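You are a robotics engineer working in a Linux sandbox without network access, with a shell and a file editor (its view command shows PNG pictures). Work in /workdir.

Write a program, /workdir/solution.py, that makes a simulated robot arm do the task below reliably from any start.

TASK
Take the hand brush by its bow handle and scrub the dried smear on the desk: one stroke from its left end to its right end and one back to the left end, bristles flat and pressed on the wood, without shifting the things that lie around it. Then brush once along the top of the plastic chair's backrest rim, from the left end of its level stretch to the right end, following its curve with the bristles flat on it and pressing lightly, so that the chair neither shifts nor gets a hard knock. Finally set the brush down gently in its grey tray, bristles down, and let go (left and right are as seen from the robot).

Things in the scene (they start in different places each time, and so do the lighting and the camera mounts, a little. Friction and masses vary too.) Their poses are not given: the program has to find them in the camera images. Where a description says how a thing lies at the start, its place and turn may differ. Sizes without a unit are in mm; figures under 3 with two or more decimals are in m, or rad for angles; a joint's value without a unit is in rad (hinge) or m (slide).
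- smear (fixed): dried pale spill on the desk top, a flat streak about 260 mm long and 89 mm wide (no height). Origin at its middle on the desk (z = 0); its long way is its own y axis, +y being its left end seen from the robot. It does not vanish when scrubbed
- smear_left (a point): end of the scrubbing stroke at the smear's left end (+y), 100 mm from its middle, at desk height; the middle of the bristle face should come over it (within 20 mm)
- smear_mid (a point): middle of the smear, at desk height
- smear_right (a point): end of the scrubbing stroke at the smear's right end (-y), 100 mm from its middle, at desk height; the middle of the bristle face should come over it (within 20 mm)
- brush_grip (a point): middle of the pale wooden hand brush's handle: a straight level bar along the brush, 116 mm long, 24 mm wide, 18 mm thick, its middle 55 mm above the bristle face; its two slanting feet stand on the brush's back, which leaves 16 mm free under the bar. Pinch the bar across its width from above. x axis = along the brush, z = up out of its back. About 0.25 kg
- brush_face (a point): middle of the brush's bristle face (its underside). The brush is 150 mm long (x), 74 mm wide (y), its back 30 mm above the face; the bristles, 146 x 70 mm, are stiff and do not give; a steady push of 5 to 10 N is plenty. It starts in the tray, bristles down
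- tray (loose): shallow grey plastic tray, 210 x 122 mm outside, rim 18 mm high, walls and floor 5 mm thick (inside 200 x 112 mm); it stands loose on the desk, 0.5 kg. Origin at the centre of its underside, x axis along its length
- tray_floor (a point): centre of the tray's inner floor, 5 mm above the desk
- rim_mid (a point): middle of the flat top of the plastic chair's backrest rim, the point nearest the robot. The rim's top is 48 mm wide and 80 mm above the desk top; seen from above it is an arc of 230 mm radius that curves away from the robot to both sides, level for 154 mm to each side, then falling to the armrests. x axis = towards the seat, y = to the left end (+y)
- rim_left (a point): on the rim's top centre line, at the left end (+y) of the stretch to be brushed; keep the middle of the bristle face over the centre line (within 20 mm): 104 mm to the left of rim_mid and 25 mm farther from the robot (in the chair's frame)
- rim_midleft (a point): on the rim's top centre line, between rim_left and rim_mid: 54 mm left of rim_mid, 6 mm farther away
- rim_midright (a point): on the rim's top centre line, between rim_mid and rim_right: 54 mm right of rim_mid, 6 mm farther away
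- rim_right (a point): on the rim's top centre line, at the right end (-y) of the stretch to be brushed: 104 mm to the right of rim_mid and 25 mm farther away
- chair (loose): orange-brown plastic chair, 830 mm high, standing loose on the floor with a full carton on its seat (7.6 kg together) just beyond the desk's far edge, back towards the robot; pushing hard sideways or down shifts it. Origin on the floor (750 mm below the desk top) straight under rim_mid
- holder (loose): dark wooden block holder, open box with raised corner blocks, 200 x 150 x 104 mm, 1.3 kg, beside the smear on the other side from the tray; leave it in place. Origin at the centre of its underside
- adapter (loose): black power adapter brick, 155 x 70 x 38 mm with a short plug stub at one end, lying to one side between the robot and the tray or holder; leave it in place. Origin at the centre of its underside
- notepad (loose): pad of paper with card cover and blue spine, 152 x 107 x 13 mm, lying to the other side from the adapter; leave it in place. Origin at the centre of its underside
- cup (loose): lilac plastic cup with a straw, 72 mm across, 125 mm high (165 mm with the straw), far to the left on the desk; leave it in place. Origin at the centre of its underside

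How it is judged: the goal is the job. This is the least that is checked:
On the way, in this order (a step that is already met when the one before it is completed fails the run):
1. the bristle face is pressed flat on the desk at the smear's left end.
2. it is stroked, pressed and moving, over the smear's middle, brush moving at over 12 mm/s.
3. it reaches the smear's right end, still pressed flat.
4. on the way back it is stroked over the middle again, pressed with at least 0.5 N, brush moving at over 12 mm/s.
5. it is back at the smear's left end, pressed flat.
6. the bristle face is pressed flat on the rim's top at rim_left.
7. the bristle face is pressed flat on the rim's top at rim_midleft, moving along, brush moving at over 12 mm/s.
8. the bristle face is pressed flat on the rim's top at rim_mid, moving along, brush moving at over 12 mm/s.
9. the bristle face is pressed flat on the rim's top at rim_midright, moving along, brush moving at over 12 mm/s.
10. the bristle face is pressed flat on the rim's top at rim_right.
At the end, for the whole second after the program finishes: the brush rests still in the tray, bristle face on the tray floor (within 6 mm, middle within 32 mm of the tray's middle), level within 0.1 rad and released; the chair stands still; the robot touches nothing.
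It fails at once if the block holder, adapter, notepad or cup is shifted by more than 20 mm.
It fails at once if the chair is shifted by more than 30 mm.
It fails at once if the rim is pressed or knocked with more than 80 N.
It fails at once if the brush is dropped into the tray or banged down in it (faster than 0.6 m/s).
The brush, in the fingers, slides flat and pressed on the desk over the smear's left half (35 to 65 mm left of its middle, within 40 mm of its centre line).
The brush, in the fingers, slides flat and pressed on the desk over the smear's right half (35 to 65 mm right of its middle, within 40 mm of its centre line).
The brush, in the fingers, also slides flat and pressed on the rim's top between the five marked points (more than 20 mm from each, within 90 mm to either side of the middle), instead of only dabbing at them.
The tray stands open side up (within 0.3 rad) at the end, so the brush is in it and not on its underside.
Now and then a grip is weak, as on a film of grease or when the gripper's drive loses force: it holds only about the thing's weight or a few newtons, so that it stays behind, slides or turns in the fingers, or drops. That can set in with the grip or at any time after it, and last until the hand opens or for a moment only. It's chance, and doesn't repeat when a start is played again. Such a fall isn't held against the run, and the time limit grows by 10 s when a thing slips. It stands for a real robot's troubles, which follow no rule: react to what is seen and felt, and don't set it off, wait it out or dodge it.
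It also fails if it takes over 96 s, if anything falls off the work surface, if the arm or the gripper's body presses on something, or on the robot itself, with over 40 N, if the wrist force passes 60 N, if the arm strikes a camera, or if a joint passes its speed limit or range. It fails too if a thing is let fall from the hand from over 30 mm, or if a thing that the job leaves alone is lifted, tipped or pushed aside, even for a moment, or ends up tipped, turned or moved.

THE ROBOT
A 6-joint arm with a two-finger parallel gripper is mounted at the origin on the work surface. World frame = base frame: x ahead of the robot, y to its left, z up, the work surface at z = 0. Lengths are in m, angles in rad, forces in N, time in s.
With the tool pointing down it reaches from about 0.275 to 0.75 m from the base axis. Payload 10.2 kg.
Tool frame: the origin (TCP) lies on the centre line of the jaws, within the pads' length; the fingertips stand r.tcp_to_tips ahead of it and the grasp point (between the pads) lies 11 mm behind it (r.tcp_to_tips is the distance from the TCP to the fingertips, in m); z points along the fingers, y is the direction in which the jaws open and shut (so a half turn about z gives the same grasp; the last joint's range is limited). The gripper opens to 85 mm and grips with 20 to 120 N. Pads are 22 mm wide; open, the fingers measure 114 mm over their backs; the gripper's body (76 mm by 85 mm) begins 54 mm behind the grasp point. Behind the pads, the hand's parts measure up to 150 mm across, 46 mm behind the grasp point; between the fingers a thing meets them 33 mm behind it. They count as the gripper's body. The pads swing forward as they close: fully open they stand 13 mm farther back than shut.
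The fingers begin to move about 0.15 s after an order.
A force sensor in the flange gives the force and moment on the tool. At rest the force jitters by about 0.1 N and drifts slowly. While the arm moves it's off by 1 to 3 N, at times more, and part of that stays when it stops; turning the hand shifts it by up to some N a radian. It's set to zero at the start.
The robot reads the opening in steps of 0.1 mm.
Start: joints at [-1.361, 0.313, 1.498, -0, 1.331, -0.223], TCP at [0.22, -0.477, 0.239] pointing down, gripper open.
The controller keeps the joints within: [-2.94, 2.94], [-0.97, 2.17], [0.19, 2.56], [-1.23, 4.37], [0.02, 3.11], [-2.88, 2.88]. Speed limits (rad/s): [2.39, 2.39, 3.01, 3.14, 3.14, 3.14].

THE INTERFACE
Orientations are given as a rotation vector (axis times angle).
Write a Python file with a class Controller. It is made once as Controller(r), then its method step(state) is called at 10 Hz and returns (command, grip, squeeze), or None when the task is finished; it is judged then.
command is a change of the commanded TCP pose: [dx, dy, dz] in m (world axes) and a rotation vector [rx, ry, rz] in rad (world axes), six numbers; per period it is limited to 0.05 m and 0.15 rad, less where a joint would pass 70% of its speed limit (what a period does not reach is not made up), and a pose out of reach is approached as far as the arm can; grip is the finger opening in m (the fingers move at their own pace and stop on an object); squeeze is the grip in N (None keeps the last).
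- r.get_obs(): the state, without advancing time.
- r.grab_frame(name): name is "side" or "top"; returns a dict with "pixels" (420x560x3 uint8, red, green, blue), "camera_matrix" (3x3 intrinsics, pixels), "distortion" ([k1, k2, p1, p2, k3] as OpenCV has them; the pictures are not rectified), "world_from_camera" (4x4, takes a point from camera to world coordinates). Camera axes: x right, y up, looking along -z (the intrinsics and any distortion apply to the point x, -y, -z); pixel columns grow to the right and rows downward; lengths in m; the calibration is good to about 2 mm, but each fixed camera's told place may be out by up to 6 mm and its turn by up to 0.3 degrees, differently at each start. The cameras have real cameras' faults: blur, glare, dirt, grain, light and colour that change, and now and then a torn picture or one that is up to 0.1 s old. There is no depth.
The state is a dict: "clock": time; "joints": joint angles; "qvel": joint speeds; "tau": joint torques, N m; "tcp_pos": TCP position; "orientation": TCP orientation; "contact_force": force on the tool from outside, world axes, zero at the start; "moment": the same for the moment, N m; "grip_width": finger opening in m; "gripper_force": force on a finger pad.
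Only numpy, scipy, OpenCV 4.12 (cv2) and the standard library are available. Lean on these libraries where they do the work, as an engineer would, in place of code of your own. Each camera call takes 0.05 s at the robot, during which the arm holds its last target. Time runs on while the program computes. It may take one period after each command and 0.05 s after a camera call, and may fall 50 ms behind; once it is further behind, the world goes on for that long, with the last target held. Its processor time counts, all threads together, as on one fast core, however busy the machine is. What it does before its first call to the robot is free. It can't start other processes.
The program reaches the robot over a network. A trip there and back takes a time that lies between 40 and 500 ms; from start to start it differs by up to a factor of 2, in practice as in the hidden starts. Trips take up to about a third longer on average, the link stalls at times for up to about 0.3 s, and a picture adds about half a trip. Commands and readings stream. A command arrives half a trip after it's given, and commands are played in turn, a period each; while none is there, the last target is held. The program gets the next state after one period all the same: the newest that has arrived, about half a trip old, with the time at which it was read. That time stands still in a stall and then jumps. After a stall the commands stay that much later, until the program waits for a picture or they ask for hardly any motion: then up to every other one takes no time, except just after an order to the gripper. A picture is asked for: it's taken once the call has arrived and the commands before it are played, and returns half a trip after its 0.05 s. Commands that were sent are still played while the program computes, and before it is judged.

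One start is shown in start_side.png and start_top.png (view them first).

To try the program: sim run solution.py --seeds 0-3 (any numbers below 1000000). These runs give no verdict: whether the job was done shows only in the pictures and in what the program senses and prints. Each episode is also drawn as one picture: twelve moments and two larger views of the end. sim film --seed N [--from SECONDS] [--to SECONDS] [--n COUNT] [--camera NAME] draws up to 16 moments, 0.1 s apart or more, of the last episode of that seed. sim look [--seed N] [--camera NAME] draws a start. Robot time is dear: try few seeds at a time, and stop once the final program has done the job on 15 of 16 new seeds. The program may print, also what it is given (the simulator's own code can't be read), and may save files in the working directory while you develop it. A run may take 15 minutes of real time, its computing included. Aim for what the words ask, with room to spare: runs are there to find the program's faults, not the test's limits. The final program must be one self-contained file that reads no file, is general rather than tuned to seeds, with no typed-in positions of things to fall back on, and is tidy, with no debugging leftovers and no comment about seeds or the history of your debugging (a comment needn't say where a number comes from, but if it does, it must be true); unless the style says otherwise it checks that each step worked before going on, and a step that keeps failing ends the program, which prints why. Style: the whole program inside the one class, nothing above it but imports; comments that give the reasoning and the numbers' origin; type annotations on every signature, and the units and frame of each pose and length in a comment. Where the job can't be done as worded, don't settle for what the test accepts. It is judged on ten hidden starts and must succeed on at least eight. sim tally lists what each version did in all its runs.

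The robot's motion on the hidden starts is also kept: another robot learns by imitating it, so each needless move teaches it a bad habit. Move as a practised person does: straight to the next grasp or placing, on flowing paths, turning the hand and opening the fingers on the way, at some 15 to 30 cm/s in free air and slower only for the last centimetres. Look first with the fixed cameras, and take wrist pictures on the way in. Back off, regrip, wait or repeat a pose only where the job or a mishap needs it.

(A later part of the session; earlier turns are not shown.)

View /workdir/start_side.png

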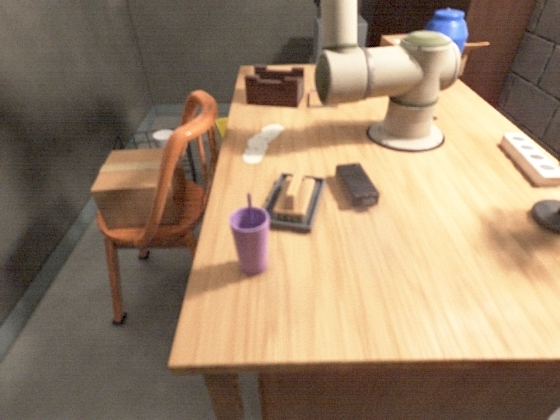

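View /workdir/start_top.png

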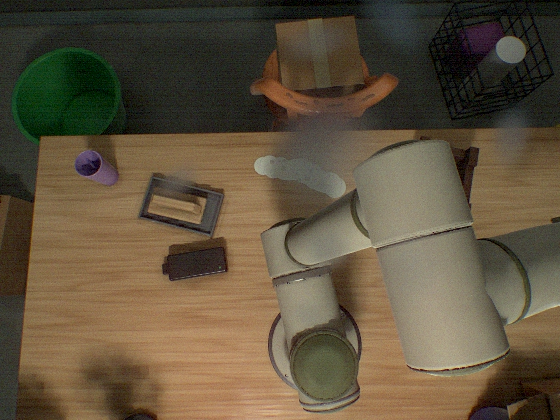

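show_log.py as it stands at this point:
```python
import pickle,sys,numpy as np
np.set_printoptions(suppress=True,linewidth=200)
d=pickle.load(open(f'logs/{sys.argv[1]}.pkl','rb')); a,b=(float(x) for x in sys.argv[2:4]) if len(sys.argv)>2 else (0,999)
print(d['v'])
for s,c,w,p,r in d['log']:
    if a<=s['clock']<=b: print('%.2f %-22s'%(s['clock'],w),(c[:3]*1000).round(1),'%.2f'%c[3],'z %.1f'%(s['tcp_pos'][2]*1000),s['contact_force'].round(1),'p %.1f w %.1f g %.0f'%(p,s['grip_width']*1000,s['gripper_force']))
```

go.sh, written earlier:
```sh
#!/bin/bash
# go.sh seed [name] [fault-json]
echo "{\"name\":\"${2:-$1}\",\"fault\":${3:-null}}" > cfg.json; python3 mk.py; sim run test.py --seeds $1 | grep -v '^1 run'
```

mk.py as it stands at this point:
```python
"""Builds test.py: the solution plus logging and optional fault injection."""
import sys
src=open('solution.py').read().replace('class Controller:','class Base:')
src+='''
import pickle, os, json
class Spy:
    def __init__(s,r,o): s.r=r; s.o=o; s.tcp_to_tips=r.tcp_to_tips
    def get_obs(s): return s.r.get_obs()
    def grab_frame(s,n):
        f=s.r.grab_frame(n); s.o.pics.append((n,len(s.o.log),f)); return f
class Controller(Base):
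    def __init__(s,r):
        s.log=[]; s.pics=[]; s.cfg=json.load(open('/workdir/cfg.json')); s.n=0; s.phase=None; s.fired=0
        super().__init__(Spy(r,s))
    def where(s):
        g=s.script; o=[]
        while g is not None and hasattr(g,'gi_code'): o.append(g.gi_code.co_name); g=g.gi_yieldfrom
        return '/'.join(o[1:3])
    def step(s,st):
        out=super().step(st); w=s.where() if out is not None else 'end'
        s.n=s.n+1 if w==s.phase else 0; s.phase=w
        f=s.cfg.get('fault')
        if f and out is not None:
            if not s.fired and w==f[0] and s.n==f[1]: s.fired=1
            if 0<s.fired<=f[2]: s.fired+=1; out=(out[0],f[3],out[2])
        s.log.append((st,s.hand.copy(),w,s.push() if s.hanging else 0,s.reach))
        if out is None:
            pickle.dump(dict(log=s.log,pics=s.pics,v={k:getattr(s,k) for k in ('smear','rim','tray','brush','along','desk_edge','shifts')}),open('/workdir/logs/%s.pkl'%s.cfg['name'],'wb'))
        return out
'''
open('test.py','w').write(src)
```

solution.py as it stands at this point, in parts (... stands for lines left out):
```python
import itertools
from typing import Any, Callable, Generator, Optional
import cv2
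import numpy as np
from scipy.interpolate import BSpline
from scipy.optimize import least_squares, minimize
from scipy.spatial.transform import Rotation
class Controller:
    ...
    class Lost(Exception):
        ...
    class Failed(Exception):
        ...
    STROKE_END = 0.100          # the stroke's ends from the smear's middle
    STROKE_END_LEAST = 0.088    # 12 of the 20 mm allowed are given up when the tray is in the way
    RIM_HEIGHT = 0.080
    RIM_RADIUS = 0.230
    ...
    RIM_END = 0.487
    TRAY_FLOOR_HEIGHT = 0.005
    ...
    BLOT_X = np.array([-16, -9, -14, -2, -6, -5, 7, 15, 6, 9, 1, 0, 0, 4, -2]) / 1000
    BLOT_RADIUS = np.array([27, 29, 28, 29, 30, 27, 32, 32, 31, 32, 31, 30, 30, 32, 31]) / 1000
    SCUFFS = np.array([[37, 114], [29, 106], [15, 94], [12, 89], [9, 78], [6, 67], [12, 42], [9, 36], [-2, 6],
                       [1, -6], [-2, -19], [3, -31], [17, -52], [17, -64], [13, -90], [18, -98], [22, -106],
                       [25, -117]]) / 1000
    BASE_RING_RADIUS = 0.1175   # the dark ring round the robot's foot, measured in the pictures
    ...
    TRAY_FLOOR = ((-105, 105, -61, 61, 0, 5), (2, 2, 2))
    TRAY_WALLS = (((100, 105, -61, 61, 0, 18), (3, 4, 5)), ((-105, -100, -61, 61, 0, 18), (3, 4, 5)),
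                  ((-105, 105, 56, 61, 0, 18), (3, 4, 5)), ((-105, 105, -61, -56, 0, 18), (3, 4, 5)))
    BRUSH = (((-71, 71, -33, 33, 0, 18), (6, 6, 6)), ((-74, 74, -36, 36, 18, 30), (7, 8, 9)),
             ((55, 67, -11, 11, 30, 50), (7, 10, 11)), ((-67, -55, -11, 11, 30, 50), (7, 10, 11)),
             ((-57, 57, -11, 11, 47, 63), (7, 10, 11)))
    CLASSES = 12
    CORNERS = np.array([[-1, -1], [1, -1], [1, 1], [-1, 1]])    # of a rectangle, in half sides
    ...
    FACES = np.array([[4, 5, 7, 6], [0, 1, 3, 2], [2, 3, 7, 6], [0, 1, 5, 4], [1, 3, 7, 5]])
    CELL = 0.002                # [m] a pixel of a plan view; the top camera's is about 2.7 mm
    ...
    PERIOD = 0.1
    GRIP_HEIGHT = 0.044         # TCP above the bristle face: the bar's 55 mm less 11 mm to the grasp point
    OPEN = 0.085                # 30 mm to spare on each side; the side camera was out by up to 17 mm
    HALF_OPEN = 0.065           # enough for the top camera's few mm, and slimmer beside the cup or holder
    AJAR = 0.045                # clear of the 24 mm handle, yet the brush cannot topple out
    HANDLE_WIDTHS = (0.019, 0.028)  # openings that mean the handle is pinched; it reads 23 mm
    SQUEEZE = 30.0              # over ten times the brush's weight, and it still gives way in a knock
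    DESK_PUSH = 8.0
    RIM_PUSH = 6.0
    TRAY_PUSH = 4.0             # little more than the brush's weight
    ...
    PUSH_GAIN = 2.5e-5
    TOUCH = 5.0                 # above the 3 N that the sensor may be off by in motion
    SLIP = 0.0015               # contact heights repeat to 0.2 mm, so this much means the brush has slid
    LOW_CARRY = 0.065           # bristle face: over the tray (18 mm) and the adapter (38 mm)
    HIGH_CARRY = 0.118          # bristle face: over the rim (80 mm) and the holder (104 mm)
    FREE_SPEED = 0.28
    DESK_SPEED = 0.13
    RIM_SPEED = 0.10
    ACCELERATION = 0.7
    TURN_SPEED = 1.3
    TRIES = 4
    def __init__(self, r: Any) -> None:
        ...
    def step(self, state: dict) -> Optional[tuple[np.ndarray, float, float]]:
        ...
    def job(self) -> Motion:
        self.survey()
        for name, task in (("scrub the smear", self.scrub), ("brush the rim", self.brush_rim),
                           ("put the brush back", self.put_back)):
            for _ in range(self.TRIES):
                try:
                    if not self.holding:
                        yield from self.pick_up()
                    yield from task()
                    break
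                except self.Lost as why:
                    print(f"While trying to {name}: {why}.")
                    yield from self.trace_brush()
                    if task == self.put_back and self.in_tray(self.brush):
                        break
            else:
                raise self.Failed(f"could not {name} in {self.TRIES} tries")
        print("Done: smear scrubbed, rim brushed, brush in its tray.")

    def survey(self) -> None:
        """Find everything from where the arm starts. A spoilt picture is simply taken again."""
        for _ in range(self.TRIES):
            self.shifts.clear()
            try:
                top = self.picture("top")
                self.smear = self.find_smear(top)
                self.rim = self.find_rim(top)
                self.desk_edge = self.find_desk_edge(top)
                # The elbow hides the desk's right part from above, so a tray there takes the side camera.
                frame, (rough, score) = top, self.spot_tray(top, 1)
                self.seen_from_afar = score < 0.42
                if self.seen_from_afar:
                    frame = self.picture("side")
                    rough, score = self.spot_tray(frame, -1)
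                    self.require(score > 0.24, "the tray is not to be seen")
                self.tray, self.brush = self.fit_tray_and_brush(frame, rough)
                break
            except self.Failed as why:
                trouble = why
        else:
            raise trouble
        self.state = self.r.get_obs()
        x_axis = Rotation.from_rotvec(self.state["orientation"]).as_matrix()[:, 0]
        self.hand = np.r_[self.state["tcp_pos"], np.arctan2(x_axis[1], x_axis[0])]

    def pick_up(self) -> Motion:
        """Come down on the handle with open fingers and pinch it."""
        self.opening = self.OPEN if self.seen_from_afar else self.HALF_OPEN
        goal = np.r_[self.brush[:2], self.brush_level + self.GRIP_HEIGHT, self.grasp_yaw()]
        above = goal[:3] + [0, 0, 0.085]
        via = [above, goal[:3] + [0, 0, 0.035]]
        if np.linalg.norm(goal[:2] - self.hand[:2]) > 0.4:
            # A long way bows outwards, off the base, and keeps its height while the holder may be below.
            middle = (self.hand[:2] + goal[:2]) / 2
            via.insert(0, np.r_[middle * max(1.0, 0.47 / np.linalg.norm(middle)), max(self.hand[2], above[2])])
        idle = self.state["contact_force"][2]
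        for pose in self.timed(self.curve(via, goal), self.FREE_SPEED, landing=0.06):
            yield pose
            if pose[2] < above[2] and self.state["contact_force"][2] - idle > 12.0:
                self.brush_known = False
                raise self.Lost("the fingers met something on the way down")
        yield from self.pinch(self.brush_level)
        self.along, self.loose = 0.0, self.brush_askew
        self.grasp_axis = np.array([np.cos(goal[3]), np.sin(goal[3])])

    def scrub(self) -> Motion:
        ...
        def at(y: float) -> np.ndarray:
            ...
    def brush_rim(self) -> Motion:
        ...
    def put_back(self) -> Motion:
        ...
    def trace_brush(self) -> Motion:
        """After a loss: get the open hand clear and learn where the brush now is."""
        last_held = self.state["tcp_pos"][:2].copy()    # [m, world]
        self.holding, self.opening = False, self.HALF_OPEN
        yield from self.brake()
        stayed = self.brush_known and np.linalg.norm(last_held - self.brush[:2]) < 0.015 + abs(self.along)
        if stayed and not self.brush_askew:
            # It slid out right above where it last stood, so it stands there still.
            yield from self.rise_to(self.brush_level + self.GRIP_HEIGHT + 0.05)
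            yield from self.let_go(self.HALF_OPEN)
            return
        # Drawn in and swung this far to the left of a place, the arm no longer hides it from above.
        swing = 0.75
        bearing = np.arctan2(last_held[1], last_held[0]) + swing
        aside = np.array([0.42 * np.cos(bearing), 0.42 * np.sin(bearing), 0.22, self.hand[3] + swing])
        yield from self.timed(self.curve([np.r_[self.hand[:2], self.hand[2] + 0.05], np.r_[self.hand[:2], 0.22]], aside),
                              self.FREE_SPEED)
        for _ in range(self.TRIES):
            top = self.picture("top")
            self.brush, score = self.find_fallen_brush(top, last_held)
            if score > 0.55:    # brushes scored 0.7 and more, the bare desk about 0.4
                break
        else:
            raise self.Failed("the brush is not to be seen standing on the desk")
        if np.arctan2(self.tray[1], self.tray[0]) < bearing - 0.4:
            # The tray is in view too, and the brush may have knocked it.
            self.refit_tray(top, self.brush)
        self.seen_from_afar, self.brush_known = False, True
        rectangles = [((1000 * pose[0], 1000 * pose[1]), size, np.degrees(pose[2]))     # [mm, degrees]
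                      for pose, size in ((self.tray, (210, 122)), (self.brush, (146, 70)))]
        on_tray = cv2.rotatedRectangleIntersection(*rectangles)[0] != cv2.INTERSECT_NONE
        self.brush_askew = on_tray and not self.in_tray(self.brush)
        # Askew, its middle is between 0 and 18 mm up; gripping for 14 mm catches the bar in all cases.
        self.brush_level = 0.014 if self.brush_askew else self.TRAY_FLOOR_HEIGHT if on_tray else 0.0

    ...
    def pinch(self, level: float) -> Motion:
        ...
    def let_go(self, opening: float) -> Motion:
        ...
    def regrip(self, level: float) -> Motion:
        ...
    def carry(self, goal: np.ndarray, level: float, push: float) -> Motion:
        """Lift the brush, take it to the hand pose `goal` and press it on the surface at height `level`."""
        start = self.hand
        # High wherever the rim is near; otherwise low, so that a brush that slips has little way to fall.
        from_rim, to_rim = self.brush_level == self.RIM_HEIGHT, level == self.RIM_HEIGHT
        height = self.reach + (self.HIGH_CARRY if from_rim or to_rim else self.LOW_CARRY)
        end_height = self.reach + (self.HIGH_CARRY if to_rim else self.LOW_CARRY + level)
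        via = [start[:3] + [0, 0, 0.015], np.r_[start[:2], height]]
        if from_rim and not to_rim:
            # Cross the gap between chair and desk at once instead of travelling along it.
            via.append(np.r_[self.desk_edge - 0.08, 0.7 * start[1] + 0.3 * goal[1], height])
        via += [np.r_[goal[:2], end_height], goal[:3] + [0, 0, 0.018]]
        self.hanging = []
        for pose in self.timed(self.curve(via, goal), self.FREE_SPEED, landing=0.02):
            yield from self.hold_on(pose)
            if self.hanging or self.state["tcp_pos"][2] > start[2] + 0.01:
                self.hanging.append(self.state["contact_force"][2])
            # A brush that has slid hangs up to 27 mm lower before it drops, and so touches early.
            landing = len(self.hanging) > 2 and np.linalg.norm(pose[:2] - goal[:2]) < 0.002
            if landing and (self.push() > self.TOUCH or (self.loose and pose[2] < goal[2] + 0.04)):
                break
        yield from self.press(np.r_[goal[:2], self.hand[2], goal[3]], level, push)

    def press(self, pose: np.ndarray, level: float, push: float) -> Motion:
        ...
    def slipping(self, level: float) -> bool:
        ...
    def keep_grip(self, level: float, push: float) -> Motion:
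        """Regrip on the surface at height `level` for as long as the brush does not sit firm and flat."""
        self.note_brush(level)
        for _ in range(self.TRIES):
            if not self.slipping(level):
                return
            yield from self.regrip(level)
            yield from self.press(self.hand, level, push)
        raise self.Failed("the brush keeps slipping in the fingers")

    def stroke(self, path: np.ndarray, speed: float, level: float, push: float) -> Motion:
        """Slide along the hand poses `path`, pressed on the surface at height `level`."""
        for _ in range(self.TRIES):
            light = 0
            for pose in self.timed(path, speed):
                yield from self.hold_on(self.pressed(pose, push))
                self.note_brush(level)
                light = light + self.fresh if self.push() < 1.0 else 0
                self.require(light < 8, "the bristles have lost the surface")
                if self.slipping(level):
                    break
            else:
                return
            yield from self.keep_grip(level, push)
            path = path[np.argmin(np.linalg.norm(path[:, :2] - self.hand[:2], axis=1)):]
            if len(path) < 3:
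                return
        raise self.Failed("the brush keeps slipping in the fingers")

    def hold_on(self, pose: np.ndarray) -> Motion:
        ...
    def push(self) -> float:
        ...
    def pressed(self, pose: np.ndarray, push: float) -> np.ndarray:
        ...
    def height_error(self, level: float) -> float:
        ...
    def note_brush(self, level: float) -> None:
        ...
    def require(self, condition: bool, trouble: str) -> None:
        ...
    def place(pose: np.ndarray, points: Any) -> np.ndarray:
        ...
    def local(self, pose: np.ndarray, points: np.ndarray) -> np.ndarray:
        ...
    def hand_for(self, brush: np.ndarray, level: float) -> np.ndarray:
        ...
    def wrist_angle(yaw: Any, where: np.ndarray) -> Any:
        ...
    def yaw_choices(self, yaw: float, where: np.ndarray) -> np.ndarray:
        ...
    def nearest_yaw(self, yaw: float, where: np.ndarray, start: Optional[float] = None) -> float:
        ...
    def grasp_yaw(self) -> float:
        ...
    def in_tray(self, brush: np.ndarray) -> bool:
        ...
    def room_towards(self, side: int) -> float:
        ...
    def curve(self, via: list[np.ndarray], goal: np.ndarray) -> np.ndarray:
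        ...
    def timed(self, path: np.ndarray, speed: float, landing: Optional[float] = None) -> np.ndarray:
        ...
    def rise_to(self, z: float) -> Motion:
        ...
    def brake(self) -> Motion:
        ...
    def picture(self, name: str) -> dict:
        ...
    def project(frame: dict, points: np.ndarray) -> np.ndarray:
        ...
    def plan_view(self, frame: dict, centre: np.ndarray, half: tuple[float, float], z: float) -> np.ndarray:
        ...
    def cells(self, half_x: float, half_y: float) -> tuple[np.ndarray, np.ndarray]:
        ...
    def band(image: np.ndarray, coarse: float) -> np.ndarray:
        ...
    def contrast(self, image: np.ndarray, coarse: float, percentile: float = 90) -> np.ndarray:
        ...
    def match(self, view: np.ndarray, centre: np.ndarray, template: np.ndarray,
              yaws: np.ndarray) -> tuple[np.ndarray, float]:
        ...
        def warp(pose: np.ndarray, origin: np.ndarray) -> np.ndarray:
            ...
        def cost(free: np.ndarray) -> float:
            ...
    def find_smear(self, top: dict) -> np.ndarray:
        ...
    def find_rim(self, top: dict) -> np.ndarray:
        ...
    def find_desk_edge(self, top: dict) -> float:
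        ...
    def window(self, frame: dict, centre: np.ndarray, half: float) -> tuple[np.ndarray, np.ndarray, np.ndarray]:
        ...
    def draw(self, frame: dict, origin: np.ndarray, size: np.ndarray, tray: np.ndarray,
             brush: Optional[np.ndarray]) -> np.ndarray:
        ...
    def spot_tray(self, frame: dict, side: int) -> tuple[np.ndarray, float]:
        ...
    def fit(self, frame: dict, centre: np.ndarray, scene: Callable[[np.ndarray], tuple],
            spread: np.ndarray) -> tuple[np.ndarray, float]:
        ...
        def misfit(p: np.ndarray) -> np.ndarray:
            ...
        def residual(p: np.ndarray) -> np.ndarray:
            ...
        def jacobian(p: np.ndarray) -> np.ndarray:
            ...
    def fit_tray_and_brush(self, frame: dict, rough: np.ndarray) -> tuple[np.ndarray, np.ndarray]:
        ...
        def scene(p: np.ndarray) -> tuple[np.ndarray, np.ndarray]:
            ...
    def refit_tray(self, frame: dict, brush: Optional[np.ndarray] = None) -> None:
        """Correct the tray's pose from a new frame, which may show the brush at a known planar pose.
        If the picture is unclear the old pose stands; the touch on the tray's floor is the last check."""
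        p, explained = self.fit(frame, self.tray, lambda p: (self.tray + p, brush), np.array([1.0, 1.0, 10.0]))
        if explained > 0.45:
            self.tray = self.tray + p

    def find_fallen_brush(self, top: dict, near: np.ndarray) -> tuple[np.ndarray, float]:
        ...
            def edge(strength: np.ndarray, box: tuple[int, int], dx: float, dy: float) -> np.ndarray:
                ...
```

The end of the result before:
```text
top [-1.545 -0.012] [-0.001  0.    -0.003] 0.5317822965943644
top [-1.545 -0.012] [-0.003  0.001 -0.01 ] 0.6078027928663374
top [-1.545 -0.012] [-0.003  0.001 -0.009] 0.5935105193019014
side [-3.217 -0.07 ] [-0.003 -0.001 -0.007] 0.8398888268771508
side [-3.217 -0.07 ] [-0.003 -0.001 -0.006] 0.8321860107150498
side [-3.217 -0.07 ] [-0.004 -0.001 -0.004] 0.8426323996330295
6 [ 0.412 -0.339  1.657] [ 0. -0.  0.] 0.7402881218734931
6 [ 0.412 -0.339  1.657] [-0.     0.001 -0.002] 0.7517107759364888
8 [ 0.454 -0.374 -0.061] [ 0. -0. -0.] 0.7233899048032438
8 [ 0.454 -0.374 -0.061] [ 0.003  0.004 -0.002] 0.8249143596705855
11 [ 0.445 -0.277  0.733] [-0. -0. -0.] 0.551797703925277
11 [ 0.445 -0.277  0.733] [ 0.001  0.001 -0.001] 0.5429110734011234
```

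```bash
cd /workdir; python3 - <<'E'
s=open('solution.py').read()
def rep(a,b):
    global s
    assert s.count(a)==1,(s.count(a),a); s=s.replace(a,b)
rep("if explained > 0.45:","if explained > 0.3:")
rep("        self.opening = self.OPEN if self.seen_from_afar else self.HALF_OPEN\n        goal","        goal")
rep("        self.state = self.r.get_obs()\n","        self.opening = self.OPEN if self.seen_from_afar else self.HALF_OPEN\n        self.state = self.r.get_obs()\n")
rep('''            yield from self.rise_to(self.brush_level + self.GRIP_HEIGHT + 0.05)
            yield from self.let_go(self.HALF_OPEN)
''','''            yield from self.rise_to(self.brush_level + self.GRIP_HEIGHT + 0.05)
            yield from self.let_go(self.OPEN)
''')
rep("# It slid out right above where it last stood, so it stands there still.","# It slid out straight above the place it was leaving or landing on, so it stands there.")
rep('''            # A brush that has slid hangs up to 27 mm lower before it drops, and so touches early.
            landing = len(self.hanging) > 2 and np.linalg.norm(pose[:2] - goal[:2]) < 0.002
            if landing and (self.push() > self.TOUCH or (self.loose and pose[2] < goal[2] + 0.04)):
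                break
''','''            if len(self.hanging) > 2 and np.linalg.norm(pose[:2] - goal[:2]) < 0.002:
                if level != self.TRAY_FLOOR_HEIGHT:     # a fall into the tray is to be checked by eye
                    self.note_brush(level)
                # A brush that has slid hangs up to 27 mm lower before it drops, and so touches early.
                if self.push() > self.TOUCH or (self.loose and pose[2] < goal[2] + 0.04):
                    break
''')
rep("        self.note_brush(level)\n        for _ in range(self.TRIES):","        for _ in range(self.TRIES):")
open('solution.py','w').write(s)
m=open('mk.py').read()
m=m.replace("    def where(s):","""    def pick_up(s):
        d=s.cfg.get('fault'); d=d[1] if d and d[0]=='slid' and not s.fired else 0
        s.GRIP_HEIGHT+=d
        yield from super().pick_up()
        s.GRIP_HEIGHT-=d; s.reach-=d; s.fired+=99*(d>0)
    def where(s):""").replace("if 0<s.fired<=f[2]","if f[0]!='slid' and 0<s.fired<=f[2]").replace("return '/'.join(o[1:3])","return '/'.join([x for i,x in enumerate(o) if i==0 or x!=o[i-1]][1:3])")
m=m.replace("        if out is None:","        if out is None or len(s.log)%50==0 and False:")
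open('mk.py','w').write(m)
E
./go.sh 12 d7 '["scrub/carry",8,2,0.035]'; ./go.sh 8 s1 '["scrub/carry",0,3,0.03]'; ./go.sh 3 s2 '["slid",0.010]';  ./go.sh 42 s3 '["brush_rim/stroke",12,2,0.027]'; ./go.sh 6 d8 '["put_back/carry",22,2,0.035]'
```

```text
seed 12: ran (32.06 s, 0.7 s of it while the program computed)
  peaks (forces smoothed over 0.04 s; joint_speed as a share of its limit): {'wrist_N': 15.17, 'joint_speed': 0.44}
  printed:
    While trying to scrub the smear: the brush slipped out of the fingers.
    Done: smear scrubbed, rim brushed, brush in its tray.
seed 12 drawn, picture: /workdir/pics/film_58_12.png
seed 8: ran (29.87 s, 0.71 s of it while the program computed)
  peaks (forces smoothed over 0.04 s; joint_speed as a share of its limit): {'wrist_N': 9.12, 'joint_speed': 0.34}
  printed:
    While trying to scrub the smear: the brush slipped out of the fingers.
    Done: smear scrubbed, rim brushed, brush in its tray.
seed 8 drawn, picture: /workdir/pics/film_59_8.png
seed 3: stopped at 8.42 s: the force at the wrist passed 60 N (8.42 s, 0.4 s of it while the program computed)
  peaks (forces smoothed over 0.04 s; joint_speed as a share of its limit): {'wrist_N': 60.1, 'joint_speed': 0.28}
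seed 3 drawn, picture: /workdir/pics/film_60_3.png
seed 42: ran (23.91 s, 0.32 s of it while the program computed)
  peaks (forces smoothed over 0.04 s; joint_speed as a share of its limit): {'wrist_N': 9.31, 'joint_speed': 0.29}
  printed:
    The brush is slipping in the fingers: gripping again.
    Done: smear scrubbed, rim brushed, brush in its tray.
seed 42 drawn, picture: /workdir/pics/film_61_42.png
seed 6: ran (36.98 s, 0.72 s of it while the program computed)
  peaks (forces smoothed over 0.04 s; joint_speed as a share of its limit): {'wrist_N': 9.99, 'joint_speed': 0.33}
  printed:
    While trying to put the brush back: the brush slipped out of the fingers.
    Stopped: the push does not settle.
seed 6 drawn, picture: /workdir/pics/film_62_6.png
```

View /workdir/pics/film_62_6.png

```bash
cd /workdir; python3 show_log.py d8 18.5 31; python3 show_log.py s1 3 6
```

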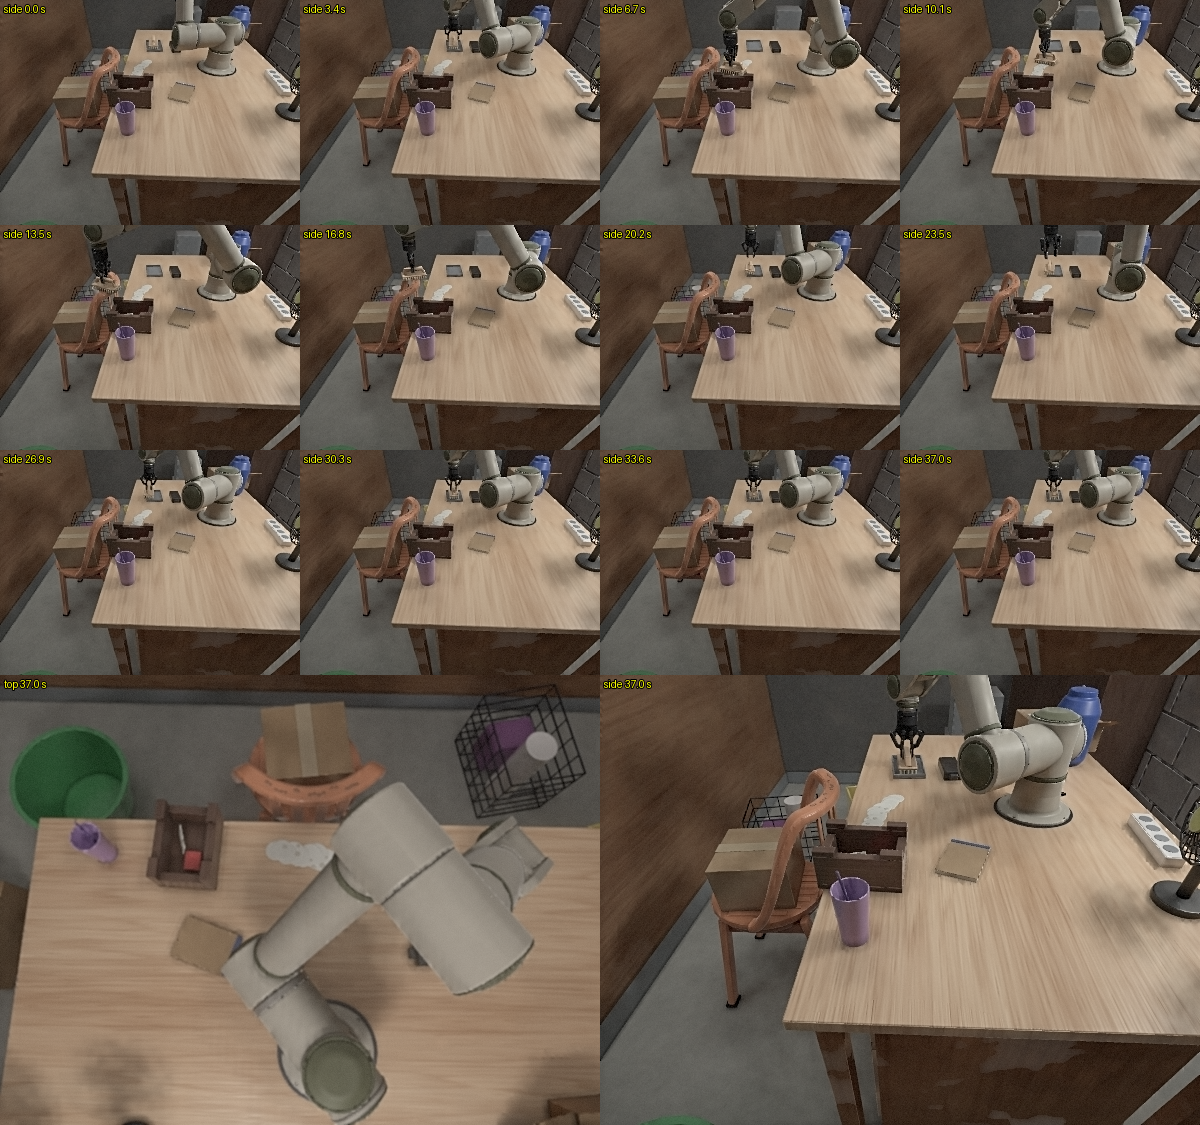

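```text
{'smear': array([ 0.48667977,  0.03727314, -0.36400875]), 'rim': array([0.63683168, 0.04965675, 0.04452772]), 'tray': array([ 0.41298352, -0.33817143,  1.65390771]), 'brush': array([ 0.44555548, -0.30402098,  1.57079633]), 'along': 0.0, 'desk_edge': 0.5917557267926208, 'shifts': {'top': array([0.77617007, 0.83315311]), 'side': array([0.77223318, 0.2833423 ])}}
18.53 put_back/carry         [ 551.1 -125.4  161.1] 3.11 z 163.6 [-3.6 -5.6 -2.8] p 0.5 w 23.6 g 30
18.63 put_back/carry         [ 539.8 -135.2  160. ] 3.00 z 163.4 [-3.3 -6.9 -2.9] p 0.1 w 23.6 g 30
18.73 put_back/carry         [ 529.5 -145.3  158.5] 2.90 z 162.8 [-3.1 -6.4 -2. ] p 1.0 w 23.6 g 30
18.83 put_back/carry         [ 519.8 -155.7  156.9] 2.79 z 161.9 [-4.8 -4.7 -2.4] p 0.6 w 23.6 g 30
18.93 put_back/carry         [ 510.7 -166.4  155.1] 2.68 z 160.7 [-5.5 -5.7 -2.5] p 0.5 w 23.6 g 30
19.03 put_back/carry         [ 502.  -177.5  153.1] 2.57 z 159.3 [-5.3 -3.5 -2.3] p 0.7 w 23.6 g 30
19.13 put_back/carry         [ 493.8 -188.9  150.9] 2.46 z 157.7 [-6.5 -4.8 -3.2] p -0.2 w 23.6 g 30
19.23 put_back/carry         [ 486.  -200.9  148.4] 2.36 z 155.8 [-6.8 -4.4 -4.4] p -1.3 w 23.6 g 30
19.33 put_back/carry         [ 478.4 -213.5  145.8] 2.25 z 153.8 [-5.8 -4.4 -3.3] p -0.2 w 23.6 g 30
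19.43 put_back/carry         [ 471.  -226.9  142.9] 2.14 z 151.6 [-4.4 -4.4 -1.9] p 1.1 w 23.6 g 30
19.53 put_back/carry         [ 463.7 -241.1  139.6] 2.04 z 149.2 [-5.5 -3.4 -2.9] p 0.1 w 23.6 g 30
19.63 put_back/carry         [ 456.3 -256.4  136. ] 1.94 z 146.6 [-4.9 -1.8 -2.5] p 0.4 w 23.6 g 30
19.73 put_back/carry         [ 448.4 -273.   131.6] 1.85 z 143.6 [-4.3 -2.6 -1.9] p 1.0 w 23.6 g 30
19.83 put_back/carry         [ 439.7 -291.1  126.3] 1.77 z 140.4 [-4.3 -2.5 -4. ] p -1.1 w 23.6 g 30
19.93 put_back/carry         [ 430.1 -311.2  119.3] 1.70 z 136.8 [-5.4 -1.6 -3.3] p -0.3 w 23.6 g 30
20.03 put_back/carry         [ 420.9 -330.3  110.5] 1.67 z 132.7 [-4.7 -0.9  2.1] p 5.0 w 28.3 g 0
20.13 put_back/carry         [ 414.7 -343.2  100.6] 1.66 z 127.7 [-3.2 -1.2  1.5] p 4.4 w 34.9 g 0
20.15 put_back/carry         [ 412.9 -347.1   90.2] 1.66 z 126.8 [-4.8  1.7  2.4] p 5.0 w 34.9 g 0
20.33 trace_brush/brake      [ 411.8 -349.4   90.2] 1.66 z 112.3 [-5.1 -0.3 -0.3] p 2.4 w 15.5 g 0
20.43 trace_brush/brake      [ 411.3 -350.4   90.2] 1.66 z 105.1 [-3.9  0.2  0.7] p 3.4 w 0.9 g 0
20.53 trace_brush            [ 411.3 -350.4   93.6] 1.66 z 94.1 [-4.7 -1.   0.9] p 3.5 w 0.0 g 0
20.63 trace_brush            [ 411.3 -350.4  103.8] 1.66 z 88.5 [-4.8 -0.6  0.2] p 2.8 w 0.0 g 0
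20.73 trace_brush            [ 411.3 -350.4  120.7] 1.66 z 90.0 [-4.4 -0.4  0.5] p 3.2 w 1.4 g 0
20.83 trace_brush            [ 411.3 -350.4  144.1] 1.66 z 92.4 [-4.4 -0.9  0.8] p 3.5 w 15.7 g 0
20.93 trace_brush            [ 411.3 -350.4  164.9] 1.66 z 100.1 [-4.6 -0.6  0.5] p 3.2 w 30.7 g 0
21.03 trace_brush            [ 411.3 -350.4  178.8] 1.66 z 115.2 [-5.  -2.1 -0.9] p 1.7 w 45.7 g 0
21.13 trace_brush            [ 411.4 -346.2  188. ] 1.66 z 136.9 [-5.2 -1.1 -0.3] p 2.4 w 60.5 g 0
21.23 trace_brush            [ 411.6 -331.7  195.7] 1.66 z 160.1 [-4.3 -0.  -0.5] p 2.2 w 65.0 g 0
21.33 trace_brush            [ 412.1 -309.6  201.8] 1.68 z 177.3 [-4.3 -0.4 -0.3] p 2.3 w 65.0 g 0
21.43 trace_brush            [ 412.5 -283.5  206.4] 1.71 z 187.7 [-4.4 -0.5 -0.3] p 2.3 w 65.0 g 0
21.53 trace_brush            [ 413.  -258.   209.6] 1.76 z 194.5 [-4.2 -0.8  0.1] p 2.7 w 65.0 g 0
21.63 trace_brush            [ 413.5 -233.4  211.9] 1.81 z 200.4 [-4.  -1.6  0.5] p 3.1 w 65.0 g 0
21.73 trace_brush            [ 413.9 -209.5  213.7] 1.88 z 205.3 [-5.  -0.6  1.3] p 4.0 w 65.0 g 0
21.83 trace_brush            [ 414.3 -186.1  215.2] 1.94 z 208.9 [-3.2 -0.1  1.4] p 4.1 w 65.0 g 0
21.93 trace_brush            [ 414.8 -163.   216.3] 2.01 z 211.4 [-4.6  0.8  1.1] p 3.8 w 65.0 g 0
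22.03 trace_brush            [ 415.2 -140.   217.3] 2.08 z 213.3 [-5.2 -1.5  0.3] p 2.9 w 65.0 g 0
22.13 trace_brush            [ 415.6 -116.7  218. ] 2.15 z 214.8 [-4.9 -2.4 -0.2] p 2.4 w 65.0 g 0
22.23 trace_brush            [416.1 -93.1 218.6] 2.22 z 216.0 [-5.7 -1.6 -0. ] p 2.6 w 65.0 g 0
22.33 trace_brush            [416.5 -68.8 219.1] 2.28 z 217.0 [-7.9 -1.9 -0.5] p 2.2 w 65.0 g 0
22.43 trace_brush            [417.  -43.6 219.5] 2.33 z 217.8 [-5.3 -2.3 -0.1] p 2.6 w 65.0 g 0
22.53 trace_brush            [417.5 -17.6 219.8] 2.37 z 218.5 [-5.6 -2.   1.2] p 3.9 w 65.0 g 0
22.63 trace_brush            [417.9   5.6 219.9] 2.40 z 219.0 [-5.4 -1.2 -0.3] p 2.4 w 65.0 g 0
22.73 trace_brush            [418.2  22.3 220. ] 2.40 z 219.4 [-5.1 -2.3  0.2] p 2.9 w 65.0 g 0
22.83 trace_brush            [418.4  31.8 220. ] 2.41 z 219.7 [-4.1 -2.6 -0.9] p 1.8 w 65.0 g 0
22.93 trace_brush            [418.5  36.  220. ] 2.41 z 219.9 [-5.7 -2.7 -0.3] p 2.4 w 65.0 g 0
23.03 pick_up                [418.8  32.2 219.1] 2.41 z 220.0 [-5.7 -4.3  0.5] p 3.1 w 65.0 g 0
23.78 pick_up                [419.5  23.2 217.1] 2.40 z 219.7 [-5.7 -3.2  0.7] p 3.3 w 65.0 g 0
23.88 pick_up                [420.7   7.4 213.5] 2.39 z 218.3 [-5.7 -2.7  0.4] p 3.1 w 65.0 g 0
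23.98 pick_up                [422.4 -14.  208.5] 2.36 z 215.7 [-5.9 -0.1 -0.6] p 2.1 w 65.0 g 0
24.08 pick_up                [424.4 -38.1 202.9] 2.31 z 211.5 [-4.9 -1.5  0.2] p 2.9 w 65.0 g 0
24.18 pick_up                [426.2 -60.9 197.5] 2.25 z 206.1 [-5.7 -2.8  0.2] p 2.9 w 65.0 g 0
24.28 pick_up                [427.9 -82.7 192.2] 2.18 z 200.3 [-4.9 -3.8  0.2] p 2.9 w 65.0 g 0
24.38 pick_up                [ 429.6 -103.7  187. ] 2.10 z 194.9 [-4.8 -2.8  1.2] p 3.9 w 65.0 g 0
24.48 pick_up                [ 431.2 -124.3  181.8] 2.03 z 189.6 [-4.9 -2.5 -1.1] p 1.6 w 65.0 g 0
24.58 pick_up                [ 432.9 -144.8  176.6] 1.95 z 184.5 [-4.4 -1.8  1.3] p 4.0 w 65.0 g 0
24.68 pick_up                [ 434.5 -165.3  171.1] 1.87 z 179.3 [-5.6 -0.4 -0.9] p 1.7 w 65.0 g 0
24.78 pick_up                [ 436.2 -186.3  165.4] 1.79 z 173.9 [-7.1 -2.1  0.2] p 2.9 w 65.0 g 0
24.88 pick_up                [ 437.9 -208.   159.3] 1.72 z 168.4 [-4.3 -1.3 -0.3] p 2.4 w 65.0 g 0
24.98 pick_up                [ 439.7 -230.6  152.5] 1.66 z 162.5 [-4.2 -1.5 -0. ] p 2.6 w 65.0 g 0
25.08 pick_up                [ 441.6 -254.3  144.7] 1.61 z 156.1 [-3.6  0.7 -0.3] p 2.4 w 65.0 g 0
25.18 pick_up                [ 443.4 -276.8  136.3] 1.58 z 148.9 [-4.1  0.9  1.4] p 4.1 w 65.0 g 0
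25.28 pick_up                [ 444.7 -293.4  128.5] 1.57 z 140.9 [-3.9 -1.2  1.3] p 3.9 w 65.0 g 0
25.38 pick_up                [ 445.5 -302.8  121.2] 1.57 z 132.4 [-3.7 -2.   0.7] p 3.3 w 65.0 g 0
25.48 pick_up                [ 445.6 -304.   113.6] 1.57 z 124.7 [-3.9 -1.6  1. ] p 3.7 w 65.0 g 0
25.58 pick_up                [ 445.6 -304.   100.2] 1.57 z 117.4 [-4.4 -2.5  0.4] p 3.1 w 65.0 g 0
25.68 pick_up                [ 445.6 -304.    82.6] 1.57 z 108.3 [-4.4 -1.2  1. ] p 3.7 w 65.0 g 0
25.78 pick_up                [ 445.6 -304.    69.9] 1.57 z 93.1 [-3.8  0.1  1.1] p 3.8 w 65.0 g 0
25.88 pick_up                [ 445.6 -304.    61.3] 1.57 z 76.1 [-4.5 -0.7 -0.3] p 2.3 w 65.0 g 0
25.98 pick_up                [ 445.6 -304.    58. ] 1.57 z 64.8 [-4.4 -0.9  0.1] p 2.7 w 65.0 g 0
26.08 pick_up/pinch          [ 445.6 -304.    58. ] 1.57 z 58.4 [-4.9 -0.8 -0.4] p 2.3 w 65.0 g 0
26.18 pick_up/pinch          [ 445.6 -304.    58. ] 1.57 z 57.2 [-4.1 -0.6 -0.5] p 2.2 w 65.0 g 0
26.28 pick_up/pinch          [ 445.6 -304.    58. ] 1.57 z 58.3 [-4.2 -0.9  0.2] p 2.9 w 65.0 g 0
26.38 pick_up/pinch          [ 445.6 -304.    58. ] 1.57 z 58.7 [-4.2 -0.6  0.1] p 2.8 w 53.1 g 0
26.48 pick_up/pinch          [ 445.6 -304.    58. ] 1.57 z 58.8 [-4.3 -0.9  0.1] p 2.8 w 38.0 g 0
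26.58 pick_up/pinch          [ 445.6 -304.    58. ] 1.57 z 58.9 [-4.8  0.3 12. ] p 14.7 w 23.6 g 33
26.68 put_back/carry         [ 445.6 -304.    61.5] 1.57 z 58.9 [-4.5 -0.6  1.2] p 0.0 w 23.6 g 31
26.78 put_back/carry         [ 445.6 -304.    71.9] 1.57 z 59.7 [-4.4 -0.  -2.7] p 0.0 w 23.6 g 30
26.88 put_back/carry         [ 445.6 -304.    88.9] 1.57 z 65.0 [-3.8 -1.3 -4.2] p 0.0 w 23.6 g 30
26.98 put_back/carry         [ 443.3 -306.4  103. ] 1.57 z 78.4 [-4.6 -0.8 -4.5] p 0.0 w 23.6 g 30
27.08 put_back/carry         [ 435.6 -314.5  110.6] 1.59 z 96.1 [-3.5 -0.5 -2.1] p 1.2 w 23.6 g 30
27.18 put_back/carry         [ 424.5 -326.1  112.6] 1.63 z 108.7 [-2.9  0.  -1.7] p 0.4 w 23.6 g 30
27.28 put_back/carry         [ 416.6 -334.4  107.8] 1.65 z 114.0 [-4.2 -0.6 -1.6] p 0.3 w 23.6 g 30
27.38 put_back/carry         [ 413.1 -338.1   94.8] 1.65 z 113.2 [-5.9 -1.6 -2.2] p -0.1 w 23.6 g 30
27.48 put_back/carry         [ 413.  -338.2   78.6] 1.65 z 105.0 [-4.7 -1.7 -2.3] p -0.1 w 23.6 g 30
27.58 put_back/carry         [ 413.  -338.2   77.4] 1.65 z 89.0 [-4.6 -1.1 -3.8] p -1.6 w 23.6 g 30
27.68 put_back/carry         [ 413.  -338.2   76.2] 1.65 z 75.2 [-4.4 -1.  -5.6] p -3.4 w 23.6 g 30
27.78 put_back/carry         [ 413.  -338.2   75. ] 1.65 z 75.9 [-4.9 -1.3 -2.5] p -0.3 w 23.6 g 30
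27.88 put_back/carry         [ 413.  -338.2   73.8] 1.65 z 76.0 [-4.8 -0.9 -2.9] p -0.8 w 23.6 g 30
27.98 put_back/carry         [ 413.  -338.2   72.6] 1.65 z 75.0 [-4.9 -1.5 -2.5] p -0.3 w 23.6 g 30
28.08 put_back/carry         [ 413.  -338.2   71.4] 1.65 z 73.7 [-4.5 -0.6 -2.5] p -0.3 w 23.6 g 30
28.18 put_back/carry         [ 413.  -338.2   70.2] 1.65 z 72.3 [-4.2 -0.8 -2.6] p -0.5 w 23.6 g 30
28.28 put_back/carry         [ 413.  -338.2   69. ] 1.65 z 71.0 [-4.4 -0.9 -2.9] p -0.7 w 23.6 g 30
28.38 put_back/carry         [ 413.  -338.2   67.8] 1.65 z 69.7 [-4.1 -1.  -2.9] p -0.7 w 23.6 g 30
28.48 put_back/carry         [ 413.  -338.2   66.6] 1.65 z 68.4 [-4.  -0.6 -3.2] p -1.0 w 23.6 g 30
28.58 put_back/carry         [ 413.  -338.2   65.4] 1.65 z 67.2 [-4.3 -1.2 -2.9] p -0.7 w 23.6 g 30
28.68 put_back/carry         [ 413.  -338.2   64.2] 1.65 z 66.0 [-4.6 -1.5 -3.5] p -1.3 w 23.6 g 30
28.78 put_back/carry         [ 413.  -338.2   63. ] 1.65 z 64.8 [-4.1 -0.9 -3. ] p -0.9 w 23.6 g 30
28.88 put_back/carry         [ 413.  -338.2   61.8] 1.65 z 63.6 [-4.7 -1.3 -3.1] p -0.9 w 23.6 g 30
28.98 put_back/carry         [ 413.  -338.2   60.6] 1.65 z 62.4 [-4.8 -0.8 -3.2] p -1.0 w 23.6 g 30
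29.08 put_back/carry         [ 413.  -338.2   59.4] 1.65 z 61.2 [-5.  -1.1 -3.3] p -1.1 w 23.6 g 30
29.18 put_back/carry         [ 413.  -338.2   58.2] 1.65 z 60.0 [-4.5 -1.5 -3.2] p -1.0 w 23.6 g 30
29.28 put_back/carry         [ 413.  -338.2   57. ] 1.65 z 58.8 [-4.7 -1.2 -3. ] p -0.9 w 23.6 g 30
29.38 put_back/carry         [ 413.  -338.2   55.8] 1.65 z 57.6 [-4.5 -0.7 -2.9] p -0.7 w 23.6 g 30
29.48 put_back/carry         [ 413.  -338.2   54.6] 1.65 z 56.4 [-4.4 -1.  -2.5] p -0.4 w 23.6 g 30
29.58 put_back/carry         [ 413.  -338.2   53.4] 1.65 z 55.2 [-3.8 -0.5 -3. ] p -0.8 w 23.6 g 30
29.68 put_back/carry         [ 413.  -338.2   52.2] 1.65 z 54.0 [-4.4 -0.8 -3.2] p -1.0 w 23.6 g 30
29.78 put_back/carry         [ 413.  -338.2   52.1] 1.65 z 52.8 [-4.2 -1.3 -2.6] p -0.4 w 23.6 g 30
29.88 put_back/carry         [ 413.  -338.2   52. ] 1.65 z 51.9 [-4.6 -0.6 -2.7] p -0.5 w 23.6 g 30
29.98 put_back/carry         [ 413.  -338.2   51.9] 1.65 z 51.9 [-4.4 -0.7 -2.3] p -0.1 w 23.6 g 30
30.08 put_back/carry         [ 413.  -338.2   51.7] 1.65 z 51.9 [-4.3 -0.7 -2.5] p -0.3 w 23.6 g 30
30.18 put_back/carry         [ 413.  -338.2   51.6] 1.65 z 51.9 [-4.8 -0.6 -2.6] p -0.4 w 23.6 g 30
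30.28 put_back/carry         [ 413.  -338.2   51.5] 1.65 z 51.8 [-4.2 -0.7 -2.3] p -0.1 w 23.6 g 30
30.38 put_back/carry         [ 413.  -338.2   51.4] 1.65 z 51.6 [-4.8 -1.2 -2.4] p -0.3 w 23.6 g 30
30.48 put_back/carry         [ 413.  -338.2   51.3] 1.65 z 51.5 [-4.6 -0.9 -2.4] p -0.2 w 23.6 g 30
30.58 put_back/carry         [ 413.  -338.2   51.2] 1.65 z 51.4 [-4.7 -1.  -2. ] p 0.1 w 23.6 g 30
30.68 put_back/carry         [ 413.  -338.2   51.1] 1.65 z 51.3 [-4.8 -0.7 -2.4] p -0.2 w 23.6 g 30
30.78 put_back/carry         [ 413.  -338.2   51. ] 1.65 z 51.2 [-4.4 -1.  -2.5] p -0.3 w 23.6 g 30
30.84 put_back/carry         [ 413.  -338.2   50.9] 1.65 z 51.1 [-4.3 -0.7 -2.8] p -0.6 w 23.6 g 30
30.98 put_back/carry         [ 413.  -338.2   50.8] 1.65 z 51.0 [-4.4 -0.7 -2.5] p -0.4 w 23.6 g 30
{'smear': array([ 0.46289322,  0.03397872, -0.20249361]), 'rim': array([0.6462036 , 0.01252918, 0.12627768]), 'tray': array([ 0.45374542, -0.37591879, -0.06143472]), 'brush': array([ 0.68628607, -0.09088079,  0.61327768]), 'along': 0.0, 'desk_edge': 0.5905484066451412, 'shifts': {'top': array([1.49504502, 0.81334868]), 'side': array([-0.23126099, -2.76816623])}}
3.08 pick_up/pinch          [ 446.2 -363.6   49. ] -0.07 z 49.4 [-1.5  1.7  0. ] p 0.0 w 79.5 g 0
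3.17 pick_up/pinch          [ 446.2 -363.6   49. ] -0.07 z 49.7 [-1.5  2.3 -0. ] p 0.0 w 65.8 g 0
3.27 pick_up/pinch          [ 446.2 -363.6   49. ] -0.07 z 49.7 [-1.2  2.3  0.1] p 0.0 w 51.1 g 0
3.38 pick_up/pinch          [ 446.2 -363.6   49. ] -0.07 z 49.9 [-1.5  1.5  0.5] p 0.0 w 35.7 g 0
3.48 pick_up/pinch          [ 446.2 -363.6   49. ] -0.07 z 50.0 [-1.3  1.5 -2.3] p 0.0 w 23.6 g 30
3.58 scrub/carry            [ 446.2 -363.6   52.4] -0.07 z 50.0 [-1.5  1.9  1.7] p 0.0 w 23.6 g 31
3.67 scrub/carry            [ 446.2 -363.6   62.7] -0.07 z 50.0 [-1.3  1.9  1.5] p 0.0 w 23.6 g 31
3.77 scrub/carry            [ 446.2 -363.6   77.9] -0.07 z 52.7 [-1.4  1.8 -2. ] p 0.0 w 23.6 g 30
3.88 scrub/carry            [ 446.2 -363.5   87.9] -0.07 z 62.7 [-0.5  0.9 -0.8] p 0.0 w 29.1 g 0
3.98 scrub/carry            [ 446.7 -356.5   94.1] -0.07 z 78.7 [-1.6  3.3 -0.9] p -0.0 w 30.0 g 0
4.08 scrub/carry            [ 447.9 -340.8   98.9] -0.07 z 89.9 [-2.6  2.5  0.2] p 1.0 w 30.0 g 0
4.17 scrub/carry            [ 449.6 -317.8  102.5] -0.08 z 95.7 [-1.7  2.  -0.6] p 0.1 w 24.1 g 0
4.28 trace_brush/brake      [ 450.6 -304.   104.8] -0.08 z 99.5 [-1.3  2.4 -1.2] p -0.5 w 9.2 g 0
4.38 trace_brush/brake      [ 451.  -298.2  105.7] -0.08 z 102.7 [-2.2  3.2 -0.8] p -0.1 w 0.0 g 0
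4.47 trace_brush            [ 451.  -298.2  108.9] -0.08 z 104.9 [-2.4  1.2 -0.1] p 0.6 w 0.0 g 0
4.58 trace_brush            [ 451.  -298.2  118.6] -0.08 z 105.9 [-1.7  2.1  0.3] p 1.0 w 5.9 g 0
4.67 trace_brush            [ 451.  -298.2  134.7] -0.08 z 108.8 [-1.2  2.6  0.5] p 1.2 w 20.7 g 0
4.78 trace_brush            [ 451.  -298.2  156.5] -0.08 z 118.3 [-1.   2.6 -0.8] p -0.1 w 35.7 g 0
4.88 trace_brush            [ 451.  -298.2  175. ] -0.08 z 134.8 [-0.3  2.7  0.7] p 1.4 w 50.7 g 0
4.97 trace_brush            [ 451.  -298.2  187. ] -0.08 z 157.0 [-2.5  1.5 -0. ] p 0.7 w 64.4 g 0
5.08 trace_brush            [ 450.6 -294.   194.6] -0.08 z 176.6 [-2.4  2.3 -1. ] p -0.3 w 65.0 g 0
5.17 trace_brush            [ 449.3 -280.4  200.9] -0.07 z 188.9 [-2.   1.3 -0.3] p 0.5 w 65.0 g 0
5.28 trace_brush            [ 447.3 -260.   205.8] -0.05 z 195.7 [-1.8  3.  -1.1] p -0.3 w 65.0 g 0
5.38 trace_brush            [ 444.9 -235.2  209.6] -0.02 z 201.0 [-2.5  1.3 -1.6] p -0.9 w 65.0 g 0
5.47 trace_brush            [ 442.6 -211.2  212.2] 0.04 z 205.6 [-1.   1.6 -1. ] p -0.3 w 65.0 g 0
5.58 trace_brush            [ 440.3 -188.2  214. ] 0.10 z 209.3 [-1.9  0.9 -0. ] p 0.7 w 65.0 g 0
5.67 trace_brush            [ 438.2 -166.   215.4] 0.17 z 211.9 [-3.   0.6 -1.3] p -0.6 w 65.0 g 0
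5.78 trace_brush            [ 436.  -144.3  216.6] 0.24 z 213.8 [-0.1  1.3  0.4] p 1.1 w 65.0 g 0
5.88 trace_brush            [ 433.9 -122.8  217.4] 0.32 z 215.2 [-1.4  1.7 -0.5] p 0.2 w 65.0 g 0
5.97 trace_brush            [ 431.8 -101.3  218.2] 0.39 z 216.3 [ 0.8 -0.5 -1.1] p -0.4 w 65.0 g 0
```

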